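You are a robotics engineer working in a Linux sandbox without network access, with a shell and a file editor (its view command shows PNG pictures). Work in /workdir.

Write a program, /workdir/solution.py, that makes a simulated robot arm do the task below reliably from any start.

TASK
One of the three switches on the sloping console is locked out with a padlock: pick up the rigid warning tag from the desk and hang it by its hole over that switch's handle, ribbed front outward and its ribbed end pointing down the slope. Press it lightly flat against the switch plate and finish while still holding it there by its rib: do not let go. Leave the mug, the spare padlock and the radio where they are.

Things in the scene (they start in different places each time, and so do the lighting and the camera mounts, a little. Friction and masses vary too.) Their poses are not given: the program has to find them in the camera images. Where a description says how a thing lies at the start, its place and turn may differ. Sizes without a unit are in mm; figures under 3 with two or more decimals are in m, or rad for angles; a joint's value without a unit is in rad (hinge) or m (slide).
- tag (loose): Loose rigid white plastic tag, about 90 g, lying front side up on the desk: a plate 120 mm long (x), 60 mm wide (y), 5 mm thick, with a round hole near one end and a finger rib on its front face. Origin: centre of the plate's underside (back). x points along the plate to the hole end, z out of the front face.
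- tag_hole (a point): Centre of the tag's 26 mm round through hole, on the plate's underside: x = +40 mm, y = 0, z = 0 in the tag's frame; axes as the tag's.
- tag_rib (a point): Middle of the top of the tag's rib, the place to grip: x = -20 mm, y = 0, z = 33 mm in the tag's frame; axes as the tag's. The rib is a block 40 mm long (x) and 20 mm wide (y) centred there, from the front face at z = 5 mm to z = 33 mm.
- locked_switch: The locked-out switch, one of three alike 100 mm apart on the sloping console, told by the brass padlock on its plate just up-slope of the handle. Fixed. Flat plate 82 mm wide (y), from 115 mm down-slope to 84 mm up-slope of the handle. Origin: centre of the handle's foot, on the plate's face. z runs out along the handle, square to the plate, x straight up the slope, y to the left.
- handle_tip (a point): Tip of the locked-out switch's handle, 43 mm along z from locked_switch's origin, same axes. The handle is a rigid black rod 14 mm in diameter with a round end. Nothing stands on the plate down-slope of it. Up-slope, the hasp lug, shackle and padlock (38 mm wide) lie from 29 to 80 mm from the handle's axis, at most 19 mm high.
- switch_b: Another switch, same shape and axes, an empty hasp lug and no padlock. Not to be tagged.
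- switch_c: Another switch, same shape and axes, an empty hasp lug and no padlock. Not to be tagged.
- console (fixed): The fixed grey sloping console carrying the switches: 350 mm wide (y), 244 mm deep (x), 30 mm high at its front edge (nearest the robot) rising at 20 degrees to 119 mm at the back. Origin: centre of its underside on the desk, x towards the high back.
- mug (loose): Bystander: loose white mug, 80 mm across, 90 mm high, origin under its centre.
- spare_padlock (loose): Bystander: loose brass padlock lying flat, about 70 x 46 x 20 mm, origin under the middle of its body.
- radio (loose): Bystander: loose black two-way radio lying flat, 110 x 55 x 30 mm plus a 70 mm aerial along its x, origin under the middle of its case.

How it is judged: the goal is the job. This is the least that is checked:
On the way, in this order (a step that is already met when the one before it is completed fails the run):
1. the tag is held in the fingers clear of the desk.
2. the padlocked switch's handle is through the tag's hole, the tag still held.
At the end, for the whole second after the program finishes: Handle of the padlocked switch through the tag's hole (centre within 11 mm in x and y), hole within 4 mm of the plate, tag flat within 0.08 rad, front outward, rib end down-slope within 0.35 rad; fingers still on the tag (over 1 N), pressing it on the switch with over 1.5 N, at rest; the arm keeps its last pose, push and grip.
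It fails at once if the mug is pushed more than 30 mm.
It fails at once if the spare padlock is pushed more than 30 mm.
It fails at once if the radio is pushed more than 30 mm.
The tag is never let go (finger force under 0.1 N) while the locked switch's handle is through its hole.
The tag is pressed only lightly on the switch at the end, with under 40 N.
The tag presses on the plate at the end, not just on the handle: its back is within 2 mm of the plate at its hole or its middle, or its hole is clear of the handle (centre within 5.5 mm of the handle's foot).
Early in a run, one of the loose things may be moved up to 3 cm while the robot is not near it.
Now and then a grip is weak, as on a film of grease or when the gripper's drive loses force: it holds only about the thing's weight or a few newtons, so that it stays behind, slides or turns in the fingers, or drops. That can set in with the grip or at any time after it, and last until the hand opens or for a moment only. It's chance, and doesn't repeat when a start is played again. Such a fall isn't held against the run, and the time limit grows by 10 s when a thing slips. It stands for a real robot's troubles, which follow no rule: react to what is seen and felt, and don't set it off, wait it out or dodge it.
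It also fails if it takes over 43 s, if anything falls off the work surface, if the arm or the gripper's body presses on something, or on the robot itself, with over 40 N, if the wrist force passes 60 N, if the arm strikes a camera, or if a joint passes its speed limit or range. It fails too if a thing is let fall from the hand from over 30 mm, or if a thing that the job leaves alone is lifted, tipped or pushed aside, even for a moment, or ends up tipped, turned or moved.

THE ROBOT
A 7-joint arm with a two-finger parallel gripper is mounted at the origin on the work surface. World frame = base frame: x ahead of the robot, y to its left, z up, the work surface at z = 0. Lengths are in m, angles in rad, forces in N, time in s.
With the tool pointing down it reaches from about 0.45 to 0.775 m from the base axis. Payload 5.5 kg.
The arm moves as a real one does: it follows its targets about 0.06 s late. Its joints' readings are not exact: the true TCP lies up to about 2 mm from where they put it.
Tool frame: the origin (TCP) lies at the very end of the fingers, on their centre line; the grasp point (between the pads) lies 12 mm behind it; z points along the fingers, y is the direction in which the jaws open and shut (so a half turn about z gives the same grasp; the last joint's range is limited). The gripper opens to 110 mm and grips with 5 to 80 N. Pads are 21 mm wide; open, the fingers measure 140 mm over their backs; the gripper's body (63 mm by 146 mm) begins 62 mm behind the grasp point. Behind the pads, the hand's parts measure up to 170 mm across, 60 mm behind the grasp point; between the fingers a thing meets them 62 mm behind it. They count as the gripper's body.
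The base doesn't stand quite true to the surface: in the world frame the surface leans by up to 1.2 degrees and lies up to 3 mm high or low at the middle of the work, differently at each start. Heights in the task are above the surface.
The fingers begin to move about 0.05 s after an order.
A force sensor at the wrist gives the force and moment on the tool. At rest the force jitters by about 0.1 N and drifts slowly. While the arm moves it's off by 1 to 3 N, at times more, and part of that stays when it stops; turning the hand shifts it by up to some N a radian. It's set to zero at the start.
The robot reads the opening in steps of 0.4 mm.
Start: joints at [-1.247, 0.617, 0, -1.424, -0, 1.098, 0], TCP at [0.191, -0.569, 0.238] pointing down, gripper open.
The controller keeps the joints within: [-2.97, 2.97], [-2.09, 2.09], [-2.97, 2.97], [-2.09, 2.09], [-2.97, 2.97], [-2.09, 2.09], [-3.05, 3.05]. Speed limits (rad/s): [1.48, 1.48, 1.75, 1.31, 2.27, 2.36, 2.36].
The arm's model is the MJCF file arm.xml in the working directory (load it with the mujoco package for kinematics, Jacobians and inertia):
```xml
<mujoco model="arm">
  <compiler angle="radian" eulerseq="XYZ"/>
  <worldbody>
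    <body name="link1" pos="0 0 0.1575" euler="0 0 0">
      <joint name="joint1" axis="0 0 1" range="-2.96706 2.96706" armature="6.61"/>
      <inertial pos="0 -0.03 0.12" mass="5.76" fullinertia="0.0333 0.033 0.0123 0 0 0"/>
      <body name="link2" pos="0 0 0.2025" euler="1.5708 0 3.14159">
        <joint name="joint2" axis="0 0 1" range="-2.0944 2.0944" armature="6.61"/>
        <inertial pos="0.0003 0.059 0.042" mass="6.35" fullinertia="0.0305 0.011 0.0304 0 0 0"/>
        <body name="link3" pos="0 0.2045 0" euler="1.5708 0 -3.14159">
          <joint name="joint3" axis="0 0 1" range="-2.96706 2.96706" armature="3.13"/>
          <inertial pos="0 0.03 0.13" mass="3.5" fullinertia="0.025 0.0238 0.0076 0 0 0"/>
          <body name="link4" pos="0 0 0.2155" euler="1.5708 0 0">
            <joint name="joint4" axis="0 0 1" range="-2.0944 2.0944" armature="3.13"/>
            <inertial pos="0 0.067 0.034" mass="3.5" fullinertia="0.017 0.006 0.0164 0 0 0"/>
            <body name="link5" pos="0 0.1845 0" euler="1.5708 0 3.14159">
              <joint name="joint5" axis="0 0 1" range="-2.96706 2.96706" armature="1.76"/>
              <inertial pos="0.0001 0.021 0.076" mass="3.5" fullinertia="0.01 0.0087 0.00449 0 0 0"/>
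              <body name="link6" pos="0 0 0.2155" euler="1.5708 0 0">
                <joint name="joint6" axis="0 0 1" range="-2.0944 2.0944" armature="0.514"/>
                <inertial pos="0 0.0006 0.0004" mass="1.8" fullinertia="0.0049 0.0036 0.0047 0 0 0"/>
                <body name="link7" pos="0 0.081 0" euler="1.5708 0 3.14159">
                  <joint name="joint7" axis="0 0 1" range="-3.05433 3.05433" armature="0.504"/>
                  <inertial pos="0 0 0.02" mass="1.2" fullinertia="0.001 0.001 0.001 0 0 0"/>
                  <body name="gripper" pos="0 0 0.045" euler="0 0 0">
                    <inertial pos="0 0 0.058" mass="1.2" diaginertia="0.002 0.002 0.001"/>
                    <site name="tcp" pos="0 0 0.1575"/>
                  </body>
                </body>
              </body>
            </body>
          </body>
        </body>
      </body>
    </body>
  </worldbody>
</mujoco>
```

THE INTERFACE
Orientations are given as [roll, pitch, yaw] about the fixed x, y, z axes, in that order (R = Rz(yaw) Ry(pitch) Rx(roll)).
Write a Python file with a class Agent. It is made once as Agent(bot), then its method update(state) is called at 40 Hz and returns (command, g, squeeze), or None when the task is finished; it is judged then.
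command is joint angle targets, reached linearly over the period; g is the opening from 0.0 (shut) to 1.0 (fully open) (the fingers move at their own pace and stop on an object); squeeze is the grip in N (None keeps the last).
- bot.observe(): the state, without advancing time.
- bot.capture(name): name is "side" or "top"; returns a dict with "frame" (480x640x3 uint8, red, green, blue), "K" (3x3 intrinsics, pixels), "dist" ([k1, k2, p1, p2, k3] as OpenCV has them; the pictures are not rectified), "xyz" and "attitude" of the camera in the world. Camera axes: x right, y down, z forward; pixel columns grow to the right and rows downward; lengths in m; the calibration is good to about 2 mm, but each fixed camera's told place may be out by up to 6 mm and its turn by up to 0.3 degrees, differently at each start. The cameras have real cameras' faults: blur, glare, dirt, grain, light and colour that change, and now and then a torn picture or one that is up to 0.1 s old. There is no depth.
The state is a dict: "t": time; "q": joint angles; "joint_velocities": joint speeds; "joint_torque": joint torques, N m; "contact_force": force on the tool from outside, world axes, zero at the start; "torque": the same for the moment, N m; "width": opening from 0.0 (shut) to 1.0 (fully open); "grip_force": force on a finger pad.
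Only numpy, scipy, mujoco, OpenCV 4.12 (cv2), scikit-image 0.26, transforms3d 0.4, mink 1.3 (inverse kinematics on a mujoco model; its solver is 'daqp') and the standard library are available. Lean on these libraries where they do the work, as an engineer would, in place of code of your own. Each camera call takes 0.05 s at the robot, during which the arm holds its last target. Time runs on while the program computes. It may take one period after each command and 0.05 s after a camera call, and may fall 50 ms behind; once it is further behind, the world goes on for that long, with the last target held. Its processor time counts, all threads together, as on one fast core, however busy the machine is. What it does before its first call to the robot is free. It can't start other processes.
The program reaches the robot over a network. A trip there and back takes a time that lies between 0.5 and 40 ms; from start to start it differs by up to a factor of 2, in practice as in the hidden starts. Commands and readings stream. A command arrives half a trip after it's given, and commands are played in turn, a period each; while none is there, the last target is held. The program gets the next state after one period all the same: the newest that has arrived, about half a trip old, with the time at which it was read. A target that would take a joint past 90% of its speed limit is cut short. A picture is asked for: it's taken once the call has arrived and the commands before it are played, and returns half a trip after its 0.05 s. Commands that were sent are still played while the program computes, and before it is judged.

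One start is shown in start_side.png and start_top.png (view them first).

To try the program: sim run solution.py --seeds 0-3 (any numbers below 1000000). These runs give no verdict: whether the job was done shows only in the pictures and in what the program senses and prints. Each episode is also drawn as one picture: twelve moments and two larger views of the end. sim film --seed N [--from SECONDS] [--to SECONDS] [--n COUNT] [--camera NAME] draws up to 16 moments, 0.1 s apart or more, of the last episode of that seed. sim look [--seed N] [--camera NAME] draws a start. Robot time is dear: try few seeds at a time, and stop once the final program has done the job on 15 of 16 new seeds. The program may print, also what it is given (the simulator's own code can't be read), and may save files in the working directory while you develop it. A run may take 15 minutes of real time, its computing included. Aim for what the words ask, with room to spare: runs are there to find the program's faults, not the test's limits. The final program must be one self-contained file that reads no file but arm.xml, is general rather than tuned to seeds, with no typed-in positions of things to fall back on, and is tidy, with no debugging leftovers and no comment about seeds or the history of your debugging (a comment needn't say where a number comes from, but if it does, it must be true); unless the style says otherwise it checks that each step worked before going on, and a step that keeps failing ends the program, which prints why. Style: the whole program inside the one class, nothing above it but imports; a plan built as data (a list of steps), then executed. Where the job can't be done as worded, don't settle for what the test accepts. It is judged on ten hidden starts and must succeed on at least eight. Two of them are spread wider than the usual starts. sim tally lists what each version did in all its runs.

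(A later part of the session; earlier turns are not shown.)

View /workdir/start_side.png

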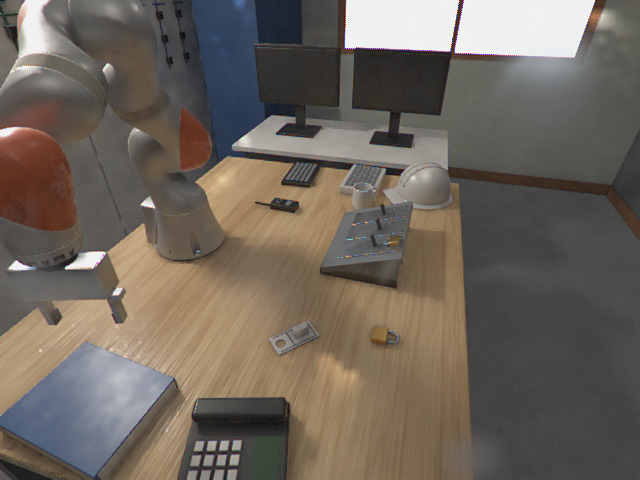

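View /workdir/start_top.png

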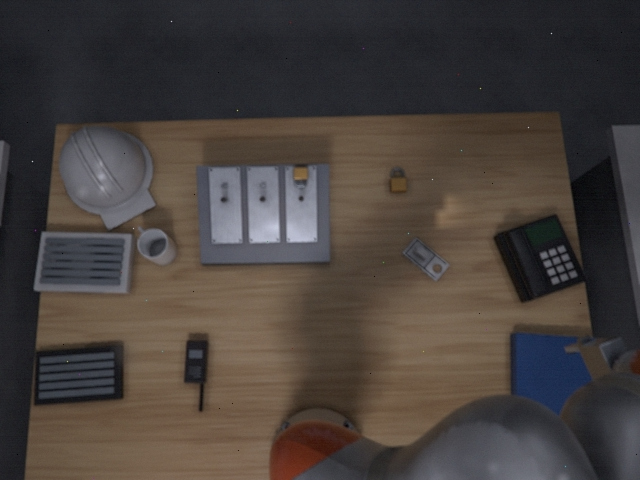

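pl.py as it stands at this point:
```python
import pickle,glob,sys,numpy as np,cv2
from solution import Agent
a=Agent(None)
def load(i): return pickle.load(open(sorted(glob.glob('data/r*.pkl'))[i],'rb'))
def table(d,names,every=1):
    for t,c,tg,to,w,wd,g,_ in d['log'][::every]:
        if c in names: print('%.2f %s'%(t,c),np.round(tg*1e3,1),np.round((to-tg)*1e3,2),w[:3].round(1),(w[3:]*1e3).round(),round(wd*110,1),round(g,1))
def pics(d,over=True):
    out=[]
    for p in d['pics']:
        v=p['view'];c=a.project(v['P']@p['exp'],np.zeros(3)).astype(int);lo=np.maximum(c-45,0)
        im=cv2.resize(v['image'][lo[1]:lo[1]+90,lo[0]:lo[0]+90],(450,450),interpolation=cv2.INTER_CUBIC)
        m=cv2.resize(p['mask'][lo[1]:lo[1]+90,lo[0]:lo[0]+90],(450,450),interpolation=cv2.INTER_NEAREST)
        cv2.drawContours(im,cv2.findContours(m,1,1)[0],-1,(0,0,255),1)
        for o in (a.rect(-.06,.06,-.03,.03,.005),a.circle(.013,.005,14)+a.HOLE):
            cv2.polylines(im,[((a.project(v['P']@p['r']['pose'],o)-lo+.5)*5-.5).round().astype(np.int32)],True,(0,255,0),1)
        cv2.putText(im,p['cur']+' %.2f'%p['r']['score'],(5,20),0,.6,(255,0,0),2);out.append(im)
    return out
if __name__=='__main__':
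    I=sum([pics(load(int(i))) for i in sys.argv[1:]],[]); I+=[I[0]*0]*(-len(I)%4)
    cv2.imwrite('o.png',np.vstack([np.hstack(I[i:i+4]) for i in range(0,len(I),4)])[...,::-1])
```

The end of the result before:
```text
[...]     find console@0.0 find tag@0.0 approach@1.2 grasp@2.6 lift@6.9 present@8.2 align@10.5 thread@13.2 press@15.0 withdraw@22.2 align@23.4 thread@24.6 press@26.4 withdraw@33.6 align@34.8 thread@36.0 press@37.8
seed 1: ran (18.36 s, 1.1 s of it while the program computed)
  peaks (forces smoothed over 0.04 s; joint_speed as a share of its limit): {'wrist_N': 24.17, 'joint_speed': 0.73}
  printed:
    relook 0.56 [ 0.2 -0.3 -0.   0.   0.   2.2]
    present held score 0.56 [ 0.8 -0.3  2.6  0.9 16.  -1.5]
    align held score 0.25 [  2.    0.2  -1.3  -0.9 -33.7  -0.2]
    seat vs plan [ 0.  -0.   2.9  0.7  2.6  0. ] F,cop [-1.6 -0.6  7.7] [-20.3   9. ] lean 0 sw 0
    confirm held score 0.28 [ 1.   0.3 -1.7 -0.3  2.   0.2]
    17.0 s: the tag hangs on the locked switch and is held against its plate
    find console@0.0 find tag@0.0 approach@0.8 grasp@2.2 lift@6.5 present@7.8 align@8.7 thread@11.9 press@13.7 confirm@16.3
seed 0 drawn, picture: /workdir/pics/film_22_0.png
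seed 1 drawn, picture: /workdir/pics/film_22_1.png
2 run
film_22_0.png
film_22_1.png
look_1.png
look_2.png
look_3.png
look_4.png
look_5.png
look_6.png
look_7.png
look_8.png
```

```bash
cd /workdir; python3 pl.py -2 -1; python3 -c "
from pl import *
np.set_printoptions(suppress=True,linewidth=200)
for i in (-2,-1):
  d=load(i); d['log']=[l for l in d['log'] if l[0]<19]; print(d['locked']); table(d,['grasp','thread','press','confirm'],4)"
```

View /workdir/o.png

View /workdir/pics/film_22_1.png

```text
0
2.39 grasp [ 432.8 -465.6  119.9] [0.01 0.01 0.72] [ 0.1  0.6 -0.1] [  4. -33. -18.] 47.9 0.0
2.49 grasp [ 432.7 -465.6  114.3] [ 0.15 -0.06  5.2 ] [0.2 0.9 1.3] [ -1. -31. -11.] 47.9 0.0
2.59 grasp [ 432.5 -465.6  103.9] [ 0.28 -0.11  9.42] [0.4 1.3 1.1] [ -5. -40. -15.] 47.9 0.0
2.69 grasp [ 432.2 -465.7   90.4] [ 0.34 -0.06 12.11] [0.3 0.3 1.3] [  4. -35. -10.] 47.9 0.0
2.79 grasp [ 431.9 -465.7   75.8] [ 0.3   0.01 12.86] [0.1 0.8 0.9] [  1. -39. -18.] 47.9 0.0
2.89 grasp [ 431.6 -465.7   62.3] [ 0.25  0.03 11.79] [-0.2  1.  -0.1] [ -8. -29. -10.] 47.9 0.0
2.99 grasp [ 431.4 -465.8   51.9] [0.15 0.06 8.92] [-0.3  0.5 -1. ] [  4. -28. -13.] 47.9 0.0
3.09 grasp [ 431.2 -465.8   46.3] [0.02 0.09 4.58] [-0.1  0.8 -2. ] [  6. -32. -12.] 47.9 0.0
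3.19 grasp [ 431.2 -465.8   45.6] [-0.11  0.13  0.31] [ 0.4  0.6 -1.7] [  7. -21.  -9.] 47.9 0.0
3.29 grasp [ 431.2 -465.8   45.6] [-0.06  0.06 -0.14] [0.5 0.8 0. ] [ -3. -39. -18.] 47.9 0.0
3.39 grasp [ 431.2 -465.8   45.5] [-0.    0.01  0.05] [0.2 0.7 0.2] [ 11. -33. -15.] 47.9 0.0
3.49 grasp [ 431.2 -465.8   43.8] [ 0.05 -0.01  1.58] [0.3 0.6 0.4] [ -3. -43. -19.] 47.9 0.0
3.59 grasp [ 431.1 -465.8   40.1] [ 0.12 -0.04  3.4 ] [ 0.4  0.9 -0. ] [  7. -42. -18.] 47.9 0.0
3.69 grasp [ 431.  -465.8   35. ] [ 0.14 -0.03  4.64] [-0.1  0.5 -0.2] [ -7. -38. -13.] 47.9 0.0
3.79 grasp [ 430.9 -465.8   29.1] [ 0.14 -0.02  5.17] [0.6 0.9 0.1] [  3. -41. -11.] 47.9 0.0
3.89 grasp [ 430.7 -465.8   23.5] [0.11 0.   4.91] [-0.1  0.5  0.2] [  4. -18. -12.] 47.9 0.0
3.99 grasp [ 430.7 -465.8   19. ] [0.06 0.03 3.9 ] [-0.4  0.7 -0.4] [  1. -28.  -8.] 47.9 0.0
4.09 grasp [ 430.6 -465.8   16.2] [0.02 0.04 2.3 ] [ 0.3  0.9 -0.8] [ 14. -42. -13.] 47.9 0.0
4.19 grasp [ 430.6 -465.8   15.6] [-0.04  0.05  0.41] [ 0.1  0.5 -0.6] [  3. -32.  -7.] 47.9 0.0
4.29 grasp [ 430.6 -465.8   15.6] [-0.04  0.04 -0.08] [ 0.2  0.7 -0.1] [  7. -36. -18.] 43.4 0.0
4.39 grasp [ 430.6 -465.8   15.6] [-0.   -0.01 -0.01] [0.  0.5 0. ] [ -9. -33. -10.] 27.5 0.1
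4.49 grasp [ 430.6 -465.8   15.6] [-0.   -0.01 -0.  ] [ 0.1  0.5 -0.4] [-36. -50. -16.] 25.3 0.1
4.59 grasp [ 430.6 -465.8   15.6] [-0.   -0.01 -0.  ] [ 0.1  0.4 -0.5] [-36. -32.  -9.] 24.9 0.1
4.69 grasp [ 430.6 -465.8   15.6] [-0.   -0.01 -0.  ] [ 0.1  0.4 -0.4] [-34. -35.  -1.] 24.9 0.1
4.79 grasp [ 430.6 -465.8   15.1] [ 0.01 -0.01  0.5 ] [ 0.1  0.5 -0.3] [-36. -43. -14.] 24.9 0.1
4.89 grasp [ 430.5 -465.8   14.1] [ 0.04 -0.02  0.92] [0.2 0.6 0.1] [-13. -32. -10.] 24.9 0.0
4.99 grasp [ 430.5 -465.8   13.1] [ 0.03 -0.02  0.89] [0.1 0.2 0.3] [-27. -39.  -9.] 24.9 0.1
5.09 grasp [ 430.5 -465.8   12.1] [ 0.03 -0.02  0.89] [0.1 0.5 0.4] [-18. -46.  -8.] 24.9 0.1
5.19 grasp [ 430.5 -465.8   11.1] [ 0.03 -0.02  0.89] [0.2 0.6 0.7] [-24. -37.  -8.] 24.9 0.1
5.29 grasp [ 430.5 -465.8   10.1] [ 0.02 -0.01  0.89] [0.1 0.6 0.3] [ -9. -43. -18.] 24.9 0.1
5.39 grasp [ 430.4 -465.9    9.1] [ 0.03 -0.01  0.89] [0.1 0.6 0.1] [-14. -27. -17.] 24.9 0.1
5.49 grasp [ 430.4 -465.9    8.1] [ 0.02 -0.01  0.89] [0.3 0.5 0.3] [-10. -30.  -1.] 24.9 0.1
5.59 grasp [ 430.4 -465.9    7.1] [ 0.02 -0.01  0.88] [0.2 0.7 0.2] [-25. -39. -15.] 24.9 0.0
5.69 grasp [ 430.4 -465.9    6.1] [ 0.02 -0.01  0.88] [-0.   0.5  0.1] [-11. -32. -15.] 24.9 0.0
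5.79 grasp [ 430.4 -465.9    5.1] [ 0.02 -0.01  0.88] [-0.   0.6  1.3] [-25. -33.  -7.] 24.9 0.9
5.89 grasp [ 430.4 -465.9    5.5] [ 0.03 -0.03  0.42] [-3.2  4.1 14.8] [641. 590.   6.] 24.9 7.3
5.99 grasp [ 430.4 -465.9    5.9] [ 0.05 -0.06 -0.01] [-3.1  3.8 13.5] [637. 532.   3.] 24.9 6.7
6.09 grasp [ 430.4 -465.9    6. ] [ 0.04 -0.04 -0.  ] [ 0.2  0.5 -0.1] [-35. -43.  -8.] 24.9 0.1
6.19 grasp [ 430.4 -465.9    6. ] [ 0.02 -0.02  0.04] [0.2 0.4 0.7] [-61. -97. -11.] 19.6 45.0
6.29 grasp [ 430.4 -465.9    6. ] [ 0.02 -0.03  0.04] [-0.1  0.7  1. ] [-11. -26.  -6.] 19.6 45.0
6.39 grasp [ 430.4 -465.9    6. ] [ 0.02 -0.03  0.03] [-0.1  0.6  1.1] [ -3. -18.  -3.] 19.6 45.0
6.49 grasp [ 430.4 -465.9    6. ] [ 0.02 -0.03  0.04] [-0.2  0.6  1. ] [ -7. -18.  -9.] 19.6 45.0
11.86 thread [599.2 137.  119.1] [-1.12 -0.24  3.87] [ 0.2  0.7 -0.9] [-83. 517.   3.] 19.6 45.0
11.96 thread [599.2 137.  119.1] [-0.19 -0.05 -0.3 ] [ 0.3  0.5 -1.4] [-97. 551. -11.] 19.6 45.0
12.06 thread [599.2 137.  119.1] [-0.07 -0.02 -0.13] [ 0.2  0.5 -0.6] [-91. 535.  -4.] 19.6 45.0
12.16 thread [599.4 137.  118.5] [-0.28 -0.05  0.6 ] [ 0.3  0.5 -0.7] [-96. 539.  -4.] 19.6 45.0
12.26 thread [599.9 137.1 117.1] [-0.42 -0.08  1.17] [ 0.1  0.8 -0.5] [-96. 546.  -9.] 19.6 45.0
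12.36 thread [600.3 137.2 115.8] [-0.44 -0.08  1.12] [ 0.1  0.5 -0.7] [-97. 546.  -5.] 19.6 45.0
12.46 thread [600.7 137.2 114.5] [-0.44 -0.08  1.11] [-0.1  0.6 -0.4] [-93. 540.  -6.] 19.6 45.0
12.56 thread [601.2 137.3 113.2] [-0.44 -0.08  1.11] [ 0.2  0.6 -0.5] [-97. 543.  -5.] 19.6 45.0
12.66 thread [601.6 137.4 111.8] [-0.44 -0.08  1.11] [-0.1  0.8 -0.3] [-89. 543.  -2.] 19.6 45.0
12.76 thread [602.1 137.5 110.5] [-0.44 -0.08  1.11] [-0.4  0.7 -0.2] [-93. 548. -10.] 19.6 45.0
12.86 thread [602.5 137.6 109.2] [-0.44 -0.08  1.11] [ 0.   0.7 -0.8] [-95. 537.  -2.] 19.6 45.0
12.96 thread [603.  137.6 107.9] [-0.44 -0.08  1.11] [ 0.3  0.8 -0.5] [-95. 540. -14.] 19.6 45.0
13.06 thread [603.4 137.7 106.5] [-0.44 -0.08  1.11] [ 0.   0.6 -0.7] [-95. 542.  -1.] 19.6 45.0
13.16 thread [603.8 137.8 105.2] [-0.44 -0.08  1.11] [-0.2  0.5 -0.6] [-91. 541.  -6.] 19.6 45.0
13.26 thread [604.3 137.9 103.9] [-0.44 -0.08  1.11] [ 0.3  0.9 -0.8] [-92. 545.  -9.] 19.6 45.0
13.36 thread [604.7 138.  102.6] [-0.44 -0.08  1.11] [ 0.3  0.6 -0.6] [-94. 539.  -2.] 19.6 45.0
13.46 thread [605.2 138.  101.2] [-0.44 -0.08  1.11] [ 0.2  0.6 -0.5] [-89. 544. -11.] 19.6 45.0
13.56 thread [605.6 138.1  99.9] [-0.44 -0.08  1.11] [ 0.2  0.6 -0.5] [-101.  538.   -7.] 19.6 45.0
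13.66 press [606.  138.2  98.9] [-0.33 -0.06  0.78] [ 0.4  0.6 -0.7] [-95. 547.  -4.] 19.6 45.0
13.76 press [606.  138.2  98.9] [-0.08 -0.02 -0.1 ] [ 0.1  0.8 -1.1] [-100.  546.  -19.] 19.6 45.0
13.86 press [606.  138.2  98.9] [-0.06 -0.01 -0.07] [ 0.2  0.9 -1.1] [-98. 537. -10.] 19.6 45.0
13.96 press [607.2 138.4  95.1] [-1.04 -0.19  3.22] [-0.4  1.   0.7] [-85. 532. -10.] 19.6 45.0
14.06 press [608.5 138.6  91.3] [-1.13 -0.21  3.36] [ 0.2  0.6 -0.8] [-85. 538.   1.] 19.6 45.0
14.16 press [609.7 138.9  87.5] [-1.16 -0.21  3.29] [ 0.3  0.9 -0.3] [-89. 545. -10.] 19.6 45.0
14.26 press [610.9 139.1  84.1] [-1.05 -0.19  2.94] [-0.1  0.3 -0.4] [-92. 542.   0.] 19.6 45.0
14.36 press [611.7 139.2  81.6] [-0.81 -0.15  2.12] [-0.3  0.5 -0.9] [-101.  543.   -4.] 19.6 45.0
14.46 press [612.3 139.4  79.7] [-0.61 -0.11  1.53] [-0.1  1.1 -1.4] [-100.  536.  -12.] 19.6 45.0
14.56 press [612.8 139.4  78.3] [-0.46 -0.09  1.1 ] [ 0.   1.  -1.1] [-90. 543.  -4.] 19.6 45.0
14.66 press [613.1 139.5  77.3] [-0.35 -0.07  0.79] [ 0.2  0.8 -1. ] [-91. 532. -13.] 19.6 45.0
14.76 press [613.4 139.5  76.6] [-0.27 -0.05  0.57] [ 0.3  0.8 -0.9] [-91. 539.  -2.] 19.6 45.0
14.86 press [613.6 139.6  76.1] [-0.21 -0.04  0.4 ] [ 0.2  0.7 -0.7] [-94. 537.  -7.] 19.6 45.0
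14.96 press [613.7 139.6  75.6] [-0.2  -0.04  0.36] [-0.1  0.7 -0.8] [-89. 545. -16.] 19.6 45.0
15.06 press [613.9 139.6  75.1] [-0.19 -0.04  0.36] [ 0.2  0.7 -0.9] [-87. 533.  -5.] 19.6 45.0
15.16 press [614.  139.7  74.7] [-0.19 -0.04  0.37] [-0.   0.5 -0.7] [-87. 538.  -1.] 19.6 45.0
15.26 press [614.2 139.7  74.3] [-0.16 -0.03  0.27] [-1.6 -0.5  3.2] [-190.  604.  -34.] 19.6 45.0
15.36 press [614.1 139.7  74.6] [-0.07 -0.03 -0.14] [-7.1 -1.4  9.9] [ -57. 1126.   44.] 19.6 45.0
15.46 press [614.2 139.7  74.3] [-0.14 -0.01  0.37] [-0.8  0.2  1. ] [-68. 500.   9.] 19.6 45.0
15.56 press [614.1 139.7  74.5] [ 0.05  0.01 -0.02] [-11.1  -2.2  18.4] [-134. 1168.   30.] 19.6 45.0
15.66 press [614.1 139.7  74.5] [-0.02  0.01  0.13] [-1.5  0.2  1.7] [-31. 478.  31.] 19.6 45.0
15.76 press [614.1 139.7  74.4] [0.   0.   0.16] [-4.3 -0.5  6.8] [ -7. 596.  45.] 19.6 45.0
15.86 press [614.1 139.7  74.5] [ 0.03 -0.    0.09] [-4.  -0.6  6.3] [-50. 591.  33.] 19.6 45.0
15.96 press [614.1 139.7  74.4] [ 0.02 -0.01  0.14] [-3.3 -0.5  5.2] [-41. 526.  31.] 19.6 45.0
16.06 press [614.1 139.7  74.5] [ 0.03 -0.    0.11] [-4.2 -0.8  6.7] [-58. 617.  33.] 19.6 45.0
16.16 press [614.1 139.7  74.4] [ 0.02 -0.    0.13] [-3.4 -0.5  5.3] [-56. 557.  38.] 19.6 45.0
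16.26 press [614.1 139.7  74.4] [ 0.02 -0.    0.11] [-4.  -0.7  6.5] [-57. 597.  40.] 19.6 45.0
16.74 confirm [614.1 139.7  74.4] [ 0.03 -0.    0.12] [-3.6 -0.5  5.8] [-45. 574.  34.] 19.6 45.0
16.84 confirm [614.1 139.7  74.4] [ 0.02 -0.    0.12] [-3.7 -0.6  5.7] [-50. 573.  42.] 19.6 45.0
16.94 confirm [614.1 139.7  74.4] [ 0.03 -0.    0.12] [-3.7 -0.6  5.9] [-51. 568.  37.] 19.6 45.0
17.04 confirm [614.1 139.7  74.4] [ 0.03 -0.01  0.12] [-3.7 -0.7  5.7] [-49. 574.  38.] 19.6 45.0
1
2.89 grasp [ 599.5 -234.6  117.7] [ 0.03 -0.05  2.72] [ 0.2 -0.3  0.9] [-387.   73.    1.] 47.9 0.0
2.99 grasp [ 599.5 -234.5  109.5] [ 0.14 -0.16  7.48] [ 0.2 -0.5  1.3] [-378.   80.   -5.] 47.9 0.0
3.09 grasp [ 599.5 -234.4   97.4] [ 0.12 -0.2  10.98] [0.3 0.9 1.2] [-380.   85.   -2.] 47.9 0.0
3.19 grasp [ 599.5 -234.2   83. ] [ 0.08 -0.2  12.77] [ 0.1 -0.6  0.9] [-393.   82.   -8.] 47.9 0.0
3.29 grasp [ 599.5 -234.    68.7] [ 0.01 -0.16 12.56] [ 0.4 -0.2 -0.2] [-399.   87.   -6.] 47.9 0.0
3.39 grasp [ 599.5 -233.9   56.5] [ 0.   -0.13 10.6 ] [-0.4 -0.3 -0.2] [-401.   94.    2.] 47.9 0.0
3.49 grasp [ 599.5 -233.8   48.4] [-0.1  -0.04  6.86] [ 0.1  0.6 -1.4] [-402.   93.    3.] 47.9 0.0
3.59 grasp [ 599.5 -233.7   45.5] [-0.12  0.04  2.12] [ 0.   0.3 -1.4] [-412.   83.   -8.] 47.9 0.0
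3.69 grasp [ 599.5 -233.7   45.5] [-0.14  0.08 -0.21] [ 0.1 -0.1 -0.7] [-403.   89.    6.] 47.9 0.0
3.79 grasp [ 599.5 -233.7   45.5] [-0.03  0.01 -0.05] [ 0.2 -0.1 -0.1] [-389.   84.  -10.] 47.9 0.0
3.89 grasp [ 599.5 -233.7   44.9] [-0.01 -0.    0.63] [ 0.2 -0.1 -0. ] [-399.   77.   -2.] 47.9 0.0
3.99 grasp [ 599.5 -233.7   42.1] [ 0.04 -0.06  2.55] [0.  0.3 0.8] [-384.   86.   -2.] 47.9 0.0
4.09 grasp [ 599.5 -233.7   37.6] [ 0.06 -0.09  4.1 ] [0.3 0.  0.5] [-378.   80.   -1.] 47.9 0.0
4.19 grasp [ 599.5 -233.6   32. ] [ 0.04 -0.08  5.  ] [ 0.4 -0.4  0.3] [-381.   88.   -3.] 47.9 0.0
4.29 grasp [ 599.5 -233.5   26.2] [ 0.01 -0.07  5.14] [0.1 0.1 0. ] [-393.   83.  -10.] 47.9 0.0
4.39 grasp [ 599.6 -233.4   21. ] [-0.01 -0.05  4.49] [-0.3  0.3 -0.3] [-394.   83.    2.] 47.9 0.0
4.49 grasp [ 599.6 -233.4   17.3] [-0.03 -0.02  3.16] [ 0.3  0.3 -0.4] [-389.   79.    3.] 47.9 0.0
4.59 grasp [ 599.5 -233.4   15.6] [-0.05  0.01  1.34] [ 0.3 -0.  -0.7] [-408.   93.   -5.] 47.9 0.0
4.69 grasp [ 599.5 -233.4   15.5] [-0.06  0.04 -0.03] [-0.1 -0.1 -0.4] [-400.   88.   -1.] 47.9 0.0
4.79 grasp [ 599.5 -233.4   15.5] [-0.02  0.01 -0.04] [-0.  -0.   0.1] [-395.   89.    6.] 32.1 0.0
4.89 grasp [ 599.5 -233.4   15.5] [-0.01  0.01 -0.  ] [ 0.1  0.  -0.1] [-392.   87.    1.] 25.7 0.0
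4.99 grasp [ 599.5 -233.4   15.5] [ 0. -0.  0.] [ 0.1 -0.1  0.1] [-390.   85.    4.] 25.3 0.0
5.09 grasp [ 599.5 -233.4   15.5] [ 0. -0.  0.] [0.1 0.1 0. ] [-381.   84.   -5.] 24.9 0.0
5.19 grasp [ 599.5 -233.4   15.5] [0. 0. 0.] [ 0. -0.  0.] [-398.   87.    1.] 24.9 0.0
5.29 grasp [ 599.5 -233.4   14.5] [ 0.05 -0.04  0.86] [ 0.2 -0.1  0.4] [-383.   77.   -6.] 24.9 0.0
5.39 grasp [ 599.5 -233.4   13.5] [ 0.01 -0.02  0.9 ] [ 0.   0.3 -0. ] [-393.   88.   -2.] 24.9 0.0
5.49 grasp [ 599.6 -233.3   12.5] [ 0.   -0.01  0.88] [ 0.2 -0.2  0.2] [-385.   89.    2.] 24.9 0.0
5.59 grasp [ 599.6 -233.3   11.5] [ 0.   -0.01  0.88] [-0.1  0.1  0.1] [-395.   79.   -4.] 24.9 0.0
5.69 grasp [ 599.6 -233.3   10.5] [ 0.   -0.01  0.88] [ 0.2 -0.1  0.2] [-395.   84.   -3.] 24.9 0.0
5.79 grasp [ 599.6 -233.3    9.5] [-0.   -0.01  0.88] [ 0.3 -0.3  0.2] [-389.   81.   -8.] 24.9 0.0
5.89 grasp [ 599.6 -233.3    8.5] [ 0.   -0.01  0.88] [ 0.3 -0.2  0.2] [-388.   81.  -12.] 24.9 0.0
5.99 grasp [ 599.6 -233.3    7.5] [ 0.   -0.01  0.88] [0.5 0.2 0.1] [-395.   89.   -7.] 24.9 0.0
6.09 grasp [ 599.6 -233.3    6.5] [-0.   -0.01  0.88] [ 0.4  0.2 -0.2] [-395.   79.   -1.] 24.9 0.0
6.19 grasp [ 599.6 -233.3    6.3] [ 0.03 -0.    0.16] [-2.5  0.  11.8] [150. 512. 120.] 24.9 6.0
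6.29 grasp [ 599.6 -233.3    6.4] [0.02 0.   0.17] [-2.4  0.5  7.7] [ 53. 538. 124.] 24.9 3.9
6.39 grasp [ 599.6 -233.3    6.7] [ 0.02  0.01 -0.03] [-1.4  0.3  4.8] [-108.  388.   76.] 24.9 2.4
6.49 grasp [ 599.6 -233.3    6.8] [0.01 0.   0.  ] [-0.2  0.2  1.1] [-308.  165.   19.] 24.9 0.6
6.59 grasp [ 599.6 -233.3    6.8] [ 0.02 -0.    0.04] [0.3 0.1 0.9] [-333.  112.  -17.] 19.6 45.3
6.69 grasp [ 599.6 -233.3    6.8] [ 0.02 -0.    0.04] [0.3 0.1 1. ] [-320.  111.  -29.] 19.6 45.3
6.79 grasp [ 599.6 -233.3    6.8] [ 0.02 -0.    0.04] [0.3 0.1 1. ] [-327.  108.  -31.] 19.6 45.3
6.89 grasp [ 599.6 -233.3    6.8] [ 0.02 -0.    0.04] [0.3 0.  1.2] [-321.  116.  -24.] 19.6 45.3
13.18 thread [492.4  69.2 135.4] [-0.14 -0.01  0.17] [ 0.8 -0.2 -0.8] [-37. -22.  -6.] 19.6 45.3
13.28 thread [492.4  69.2 135.4] [ 0.12 -0.06 -0.08] [-0.6 -0.3 -1.4] [-32.  36. -12.] 19.6 45.3
13.38 thread [492.4  69.2 135.4] [-0.02 -0.02 -0.05] [-0.8 -0.2 -1.1] [-24.  49.   3.] 19.6 45.3
13.47 thread [492.6  69.2 134.8] [-0.27  0.03  0.62] [-1.  -0.3 -1.1] [-30.  44. -14.] 19.6 45.3
13.57 thread [493.1  69.1 133.5] [-0.43  0.07  1.17] [-0.8 -0.3 -1.2] [-21.  52.  -4.] 19.6 45.3
13.68 thread [493.5  69.  132.1] [-0.44  0.06  1.13] [-0.6 -0.2 -1.1] [-32.  34. -12.] 19.6 45.3
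13.78 thread [494.   69.  130.8] [-0.45  0.06  1.13] [-0.5 -0.2 -1. ] [-16.  31.   1.] 19.6 45.3
13.88 thread [494.5  68.9 129.5] [-0.45  0.06  1.12] [-0.9  0.2 -1. ] [-17.  34.  -3.] 19.6 45.3
13.97 thread [495.   68.8 128.2] [-0.45  0.06  1.13] [-1.3  0.1 -0.4] [-21.  59.  -6.] 19.6 45.3
14.07 thread [495.4  68.7 126.9] [-0.45  0.06  1.12] [-0.6  0.2 -0.8] [-22.  47.  -1.] 19.6 45.3
14.18 thread [495.9  68.7 125.6] [-0.45  0.06  1.13] [-0.8  0.2 -0.9] [-26.  41.  -7.] 19.6 45.3
14.28 thread [496.4  68.6 124.2] [-0.45  0.06  1.12] [-0.7 -0.2 -1. ] [-18.  44.  -7.] 19.6 45.3
14.38 thread [496.8  68.5 122.9] [-0.45  0.06  1.13] [-0.6 -0.3 -0.9] [-20.  41.  -8.] 19.6 45.3
14.47 thread [497.3  68.4 121.6] [-0.45  0.06  1.12] [-0.6 -0.2 -0.9] [-23.  42. -11.] 19.6 45.3
14.57 thread [497.8  68.3 120.3] [-0.45  0.06  1.13] [-0.7 -0.3 -0.9] [-25.  42.  -9.] 19.6 45.3
14.68 thread [498.3  68.3 119. ] [-0.45  0.06  1.12] [-0.5  0.  -1.3] [-19.  32. -10.] 19.6 45.3
14.78 thread [498.7  68.2 117.7] [-0.45  0.06  1.12] [-0.5 -0.1 -0.9] [-12.  33.  -8.] 19.6 45.3
14.88 thread [499.2  68.1 116.3] [-0.45  0.06  1.13] [-0.5 -0.3 -1.2] [-25.  36.   1.] 19.6 45.3
14.97 press [499.6  68.1 115.4] [-0.33  0.04  0.8 ] [-0.7  0.1 -1.1] [-28.  28.  -6.] 19.6 45.3
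15.07 press [499.6  68.1 115.4] [-0.06 -0.01 -0.06] [-0.7 -0.1 -1.1] [-25.  44. -16.] 19.6 45.3
15.18 press [499.6  68.1 115.4] [-0.04 -0.   -0.05] [-0.8 -0.1 -0.8] [-25.  48.  -3.] 19.6 45.3
15.28 press [500.9  67.8 111.6] [-1.11  0.2   3.19] [-1.  -0.1  0.2] [-16.  71.  -9.] 19.6 45.3
15.38 press [502.2  67.6 107.8] [-1.19  0.2   3.34] [-0.5 -0.5 -1. ] [-33.  44.  -2.] 19.6 45.3
15.47 press [503.6  67.4 104.1] [-1.21  0.19  3.28] [-0.8 -0.2 -1. ] [-23.  44.  -7.] 19.6 45.3
15.57 press [504.8  67.2 100.7] [-1.09  0.17  2.94] [-0.6 -0.6 -0.9] [-28.  26.   1.] 19.6 45.3
15.68 press [505.7  67.1  98.1] [-0.83  0.12  2.14] [ 0.1 -0.  -1.5] [-15.  17.   1.] 19.6 45.3
15.78 press [506.4  66.9  96.3] [-0.62  0.08  1.54] [-0.4  0.2 -1.4] [-11.  32. -16.] 19.6 45.3
15.88 press [506.9  66.9  94.9] [-0.47  0.06  1.12] [-0.6  0.1 -1.1] [-14.  41. -17.] 19.6 45.3
15.97 press [507.2  66.8  94. ] [-0.35  0.04  0.81] [-0.7  0.4 -1.2] [-5. 45. -8.] 19.6 45.3
16.07 press [507.5  66.8  93.2] [-0.27  0.03  0.59] [-0.5  0.1 -1. ] [-18.  31.  -5.] 19.6 45.3
16.18 press [507.7  66.7  92.7] [-0.2   0.02  0.42] [-0.7  0.1 -1.1] [-23.  37.  -7.] 19.6 45.3
16.27 press [507.8  66.7  92.2] [-0.18  0.02  0.38] [-0.6 -0.1 -0.9] [-15.  33.  -4.] 19.6 45.3
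16.38 press [508.   66.7  91.8] [-0.18  0.02  0.38] [-1.  -0.2 -1. ] [-25.  46. -10.] 19.6 45.3
16.48 press [508.2  66.7  91.3] [-0.18  0.02  0.38] [-0.7  0.1 -1. ] [-20.  34.  -8.] 19.6 45.3
16.57 press [508.3  66.6  90.8] [-0.18  0.02  0.38] [-0.6  0.  -1. ] [-21.  32.  -0.] 19.6 45.3
16.68 press [508.5  66.6  90.3] [-0.18  0.02  0.38] [-0.7  0.2 -0.9] [-16.  36.  -4.] 19.6 45.3
16.77 press [508.7  66.6  89.9] [-0.18  0.02  0.38] [-0.8  0.1 -1.1] [-20.  46. -12.] 19.6 45.3
16.88 press [508.8  66.5  89.4] [-0.18  0.02  0.38] [-0.5  0.  -1. ] [-23.  36. -17.] 19.6 45.3
16.98 press [509.   66.5  88.9] [-0.18  0.02  0.38] [-0.7 -0.2 -1.1] [-21.  39.   7.] 19.6 45.3
17.07 press [509.2  66.5  88.5] [-0.18  0.02  0.38] [-0.5 -0.1 -0.8] [-20.  27.  -5.] 19.6 45.3
17.18 press [509.4  66.5  88. ] [-0.18  0.02  0.38] [-0.6 -0.  -0.9] [-29.  35.  -3.] 19.6 45.3
17.27 press [509.5  66.4  87.5] [-0.18  0.02  0.38] [-0.5 -0.2 -1.1] [-25.  29.  -1.] 19.6 45.3
17.38 press [509.6  66.4  87.2] [-0.16  0.02  0.21] [-3.2  0.   2.9] [ -9. 218. -21.] 19.6 45.5
17.48 press [509.7  66.4  87.3] [-0.19  0.05 -0.01] [-6.3  0.4  6.9] [-24. 460. -19.] 19.6 45.7
17.57 press [509.6  66.4  87.4] [-0.19  0.06 -0.02] [-7.4  0.3  8.1] [-34. 513. -26.] 19.6 45.8
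17.68 press [509.6  66.4  87.6] [-0.17  0.07 -0.02] [-7.5  0.5  8.4] [  9. 524. -10.] 19.6 45.9
17.77 press [509.6  66.4  87.7] [-0.17  0.08 -0.03] [-8.   0.8  9.2] [ 10. 574. -22.] 19.6 45.9
17.88 press [509.6  66.4  87.9] [-0.16  0.09 -0.02] [-7.5  1.1  8.8] [ 45. 521.   4.] 19.6 46.0
17.98 press [509.6  66.4  88. ] [-0.15  0.1  -0.02] [-7.1  1.2  8.9] [ 67. 454.  19.] 19.6 46.0
18.07 press [509.6  66.4  88.1] [-0.15  0.1  -0.01] [-7.   1.2  9. ] [ 65. 486.   7.] 19.6 46.0
18.18 press [509.5  66.4  88.3] [-0.15  0.1  -0.01] [-7.1  1.1  8.8] [ 61. 495.  14.] 19.6 46.0
18.27 press [509.5  66.4  88.4] [-0.16  0.1  -0.02] [-7.4  1.   9.1] [ 59. 517.   9.] 19.6 46.1
18.38 press [509.5  66.4  88.6] [-0.16  0.1  -0.02] [-7.5  1.   9.6] [ 48. 535.  14.] 19.6 46.1
18.48 press [509.5  66.4  88.8] [-0.17  0.1  -0.03] [-7.5  0.9  9.6] [ 44. 538.   3.] 19.6 46.1
18.57 press [509.5  66.4  88.9] [-0.17  0.1  -0.03] [-7.6  0.9  9.8] [ 52. 552.  14.] 19.6 46.1
18.68 press [509.4  66.4  89.1] [-0.18  0.1  -0.03] [-7.6  1.   9.6] [ 53. 554.  13.] 19.6 46.1
18.77 press [509.4  66.4  89.3] [-0.19  0.1  -0.04] [-7.9  1.   9.8] [ 49. 586.   1.] 19.6 46.1
18.88 press [509.4  66.4  89.5] [-0.19  0.1  -0.04] [-8.1  1.   9.9] [ 50. 596.   1.] 19.6 46.1
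18.98 press [509.4  66.4  89.6] [-0.2   0.1  -0.04] [-8.2  0.8 10. ] [ 39. 607.  -4.] 19.6 46.1
```

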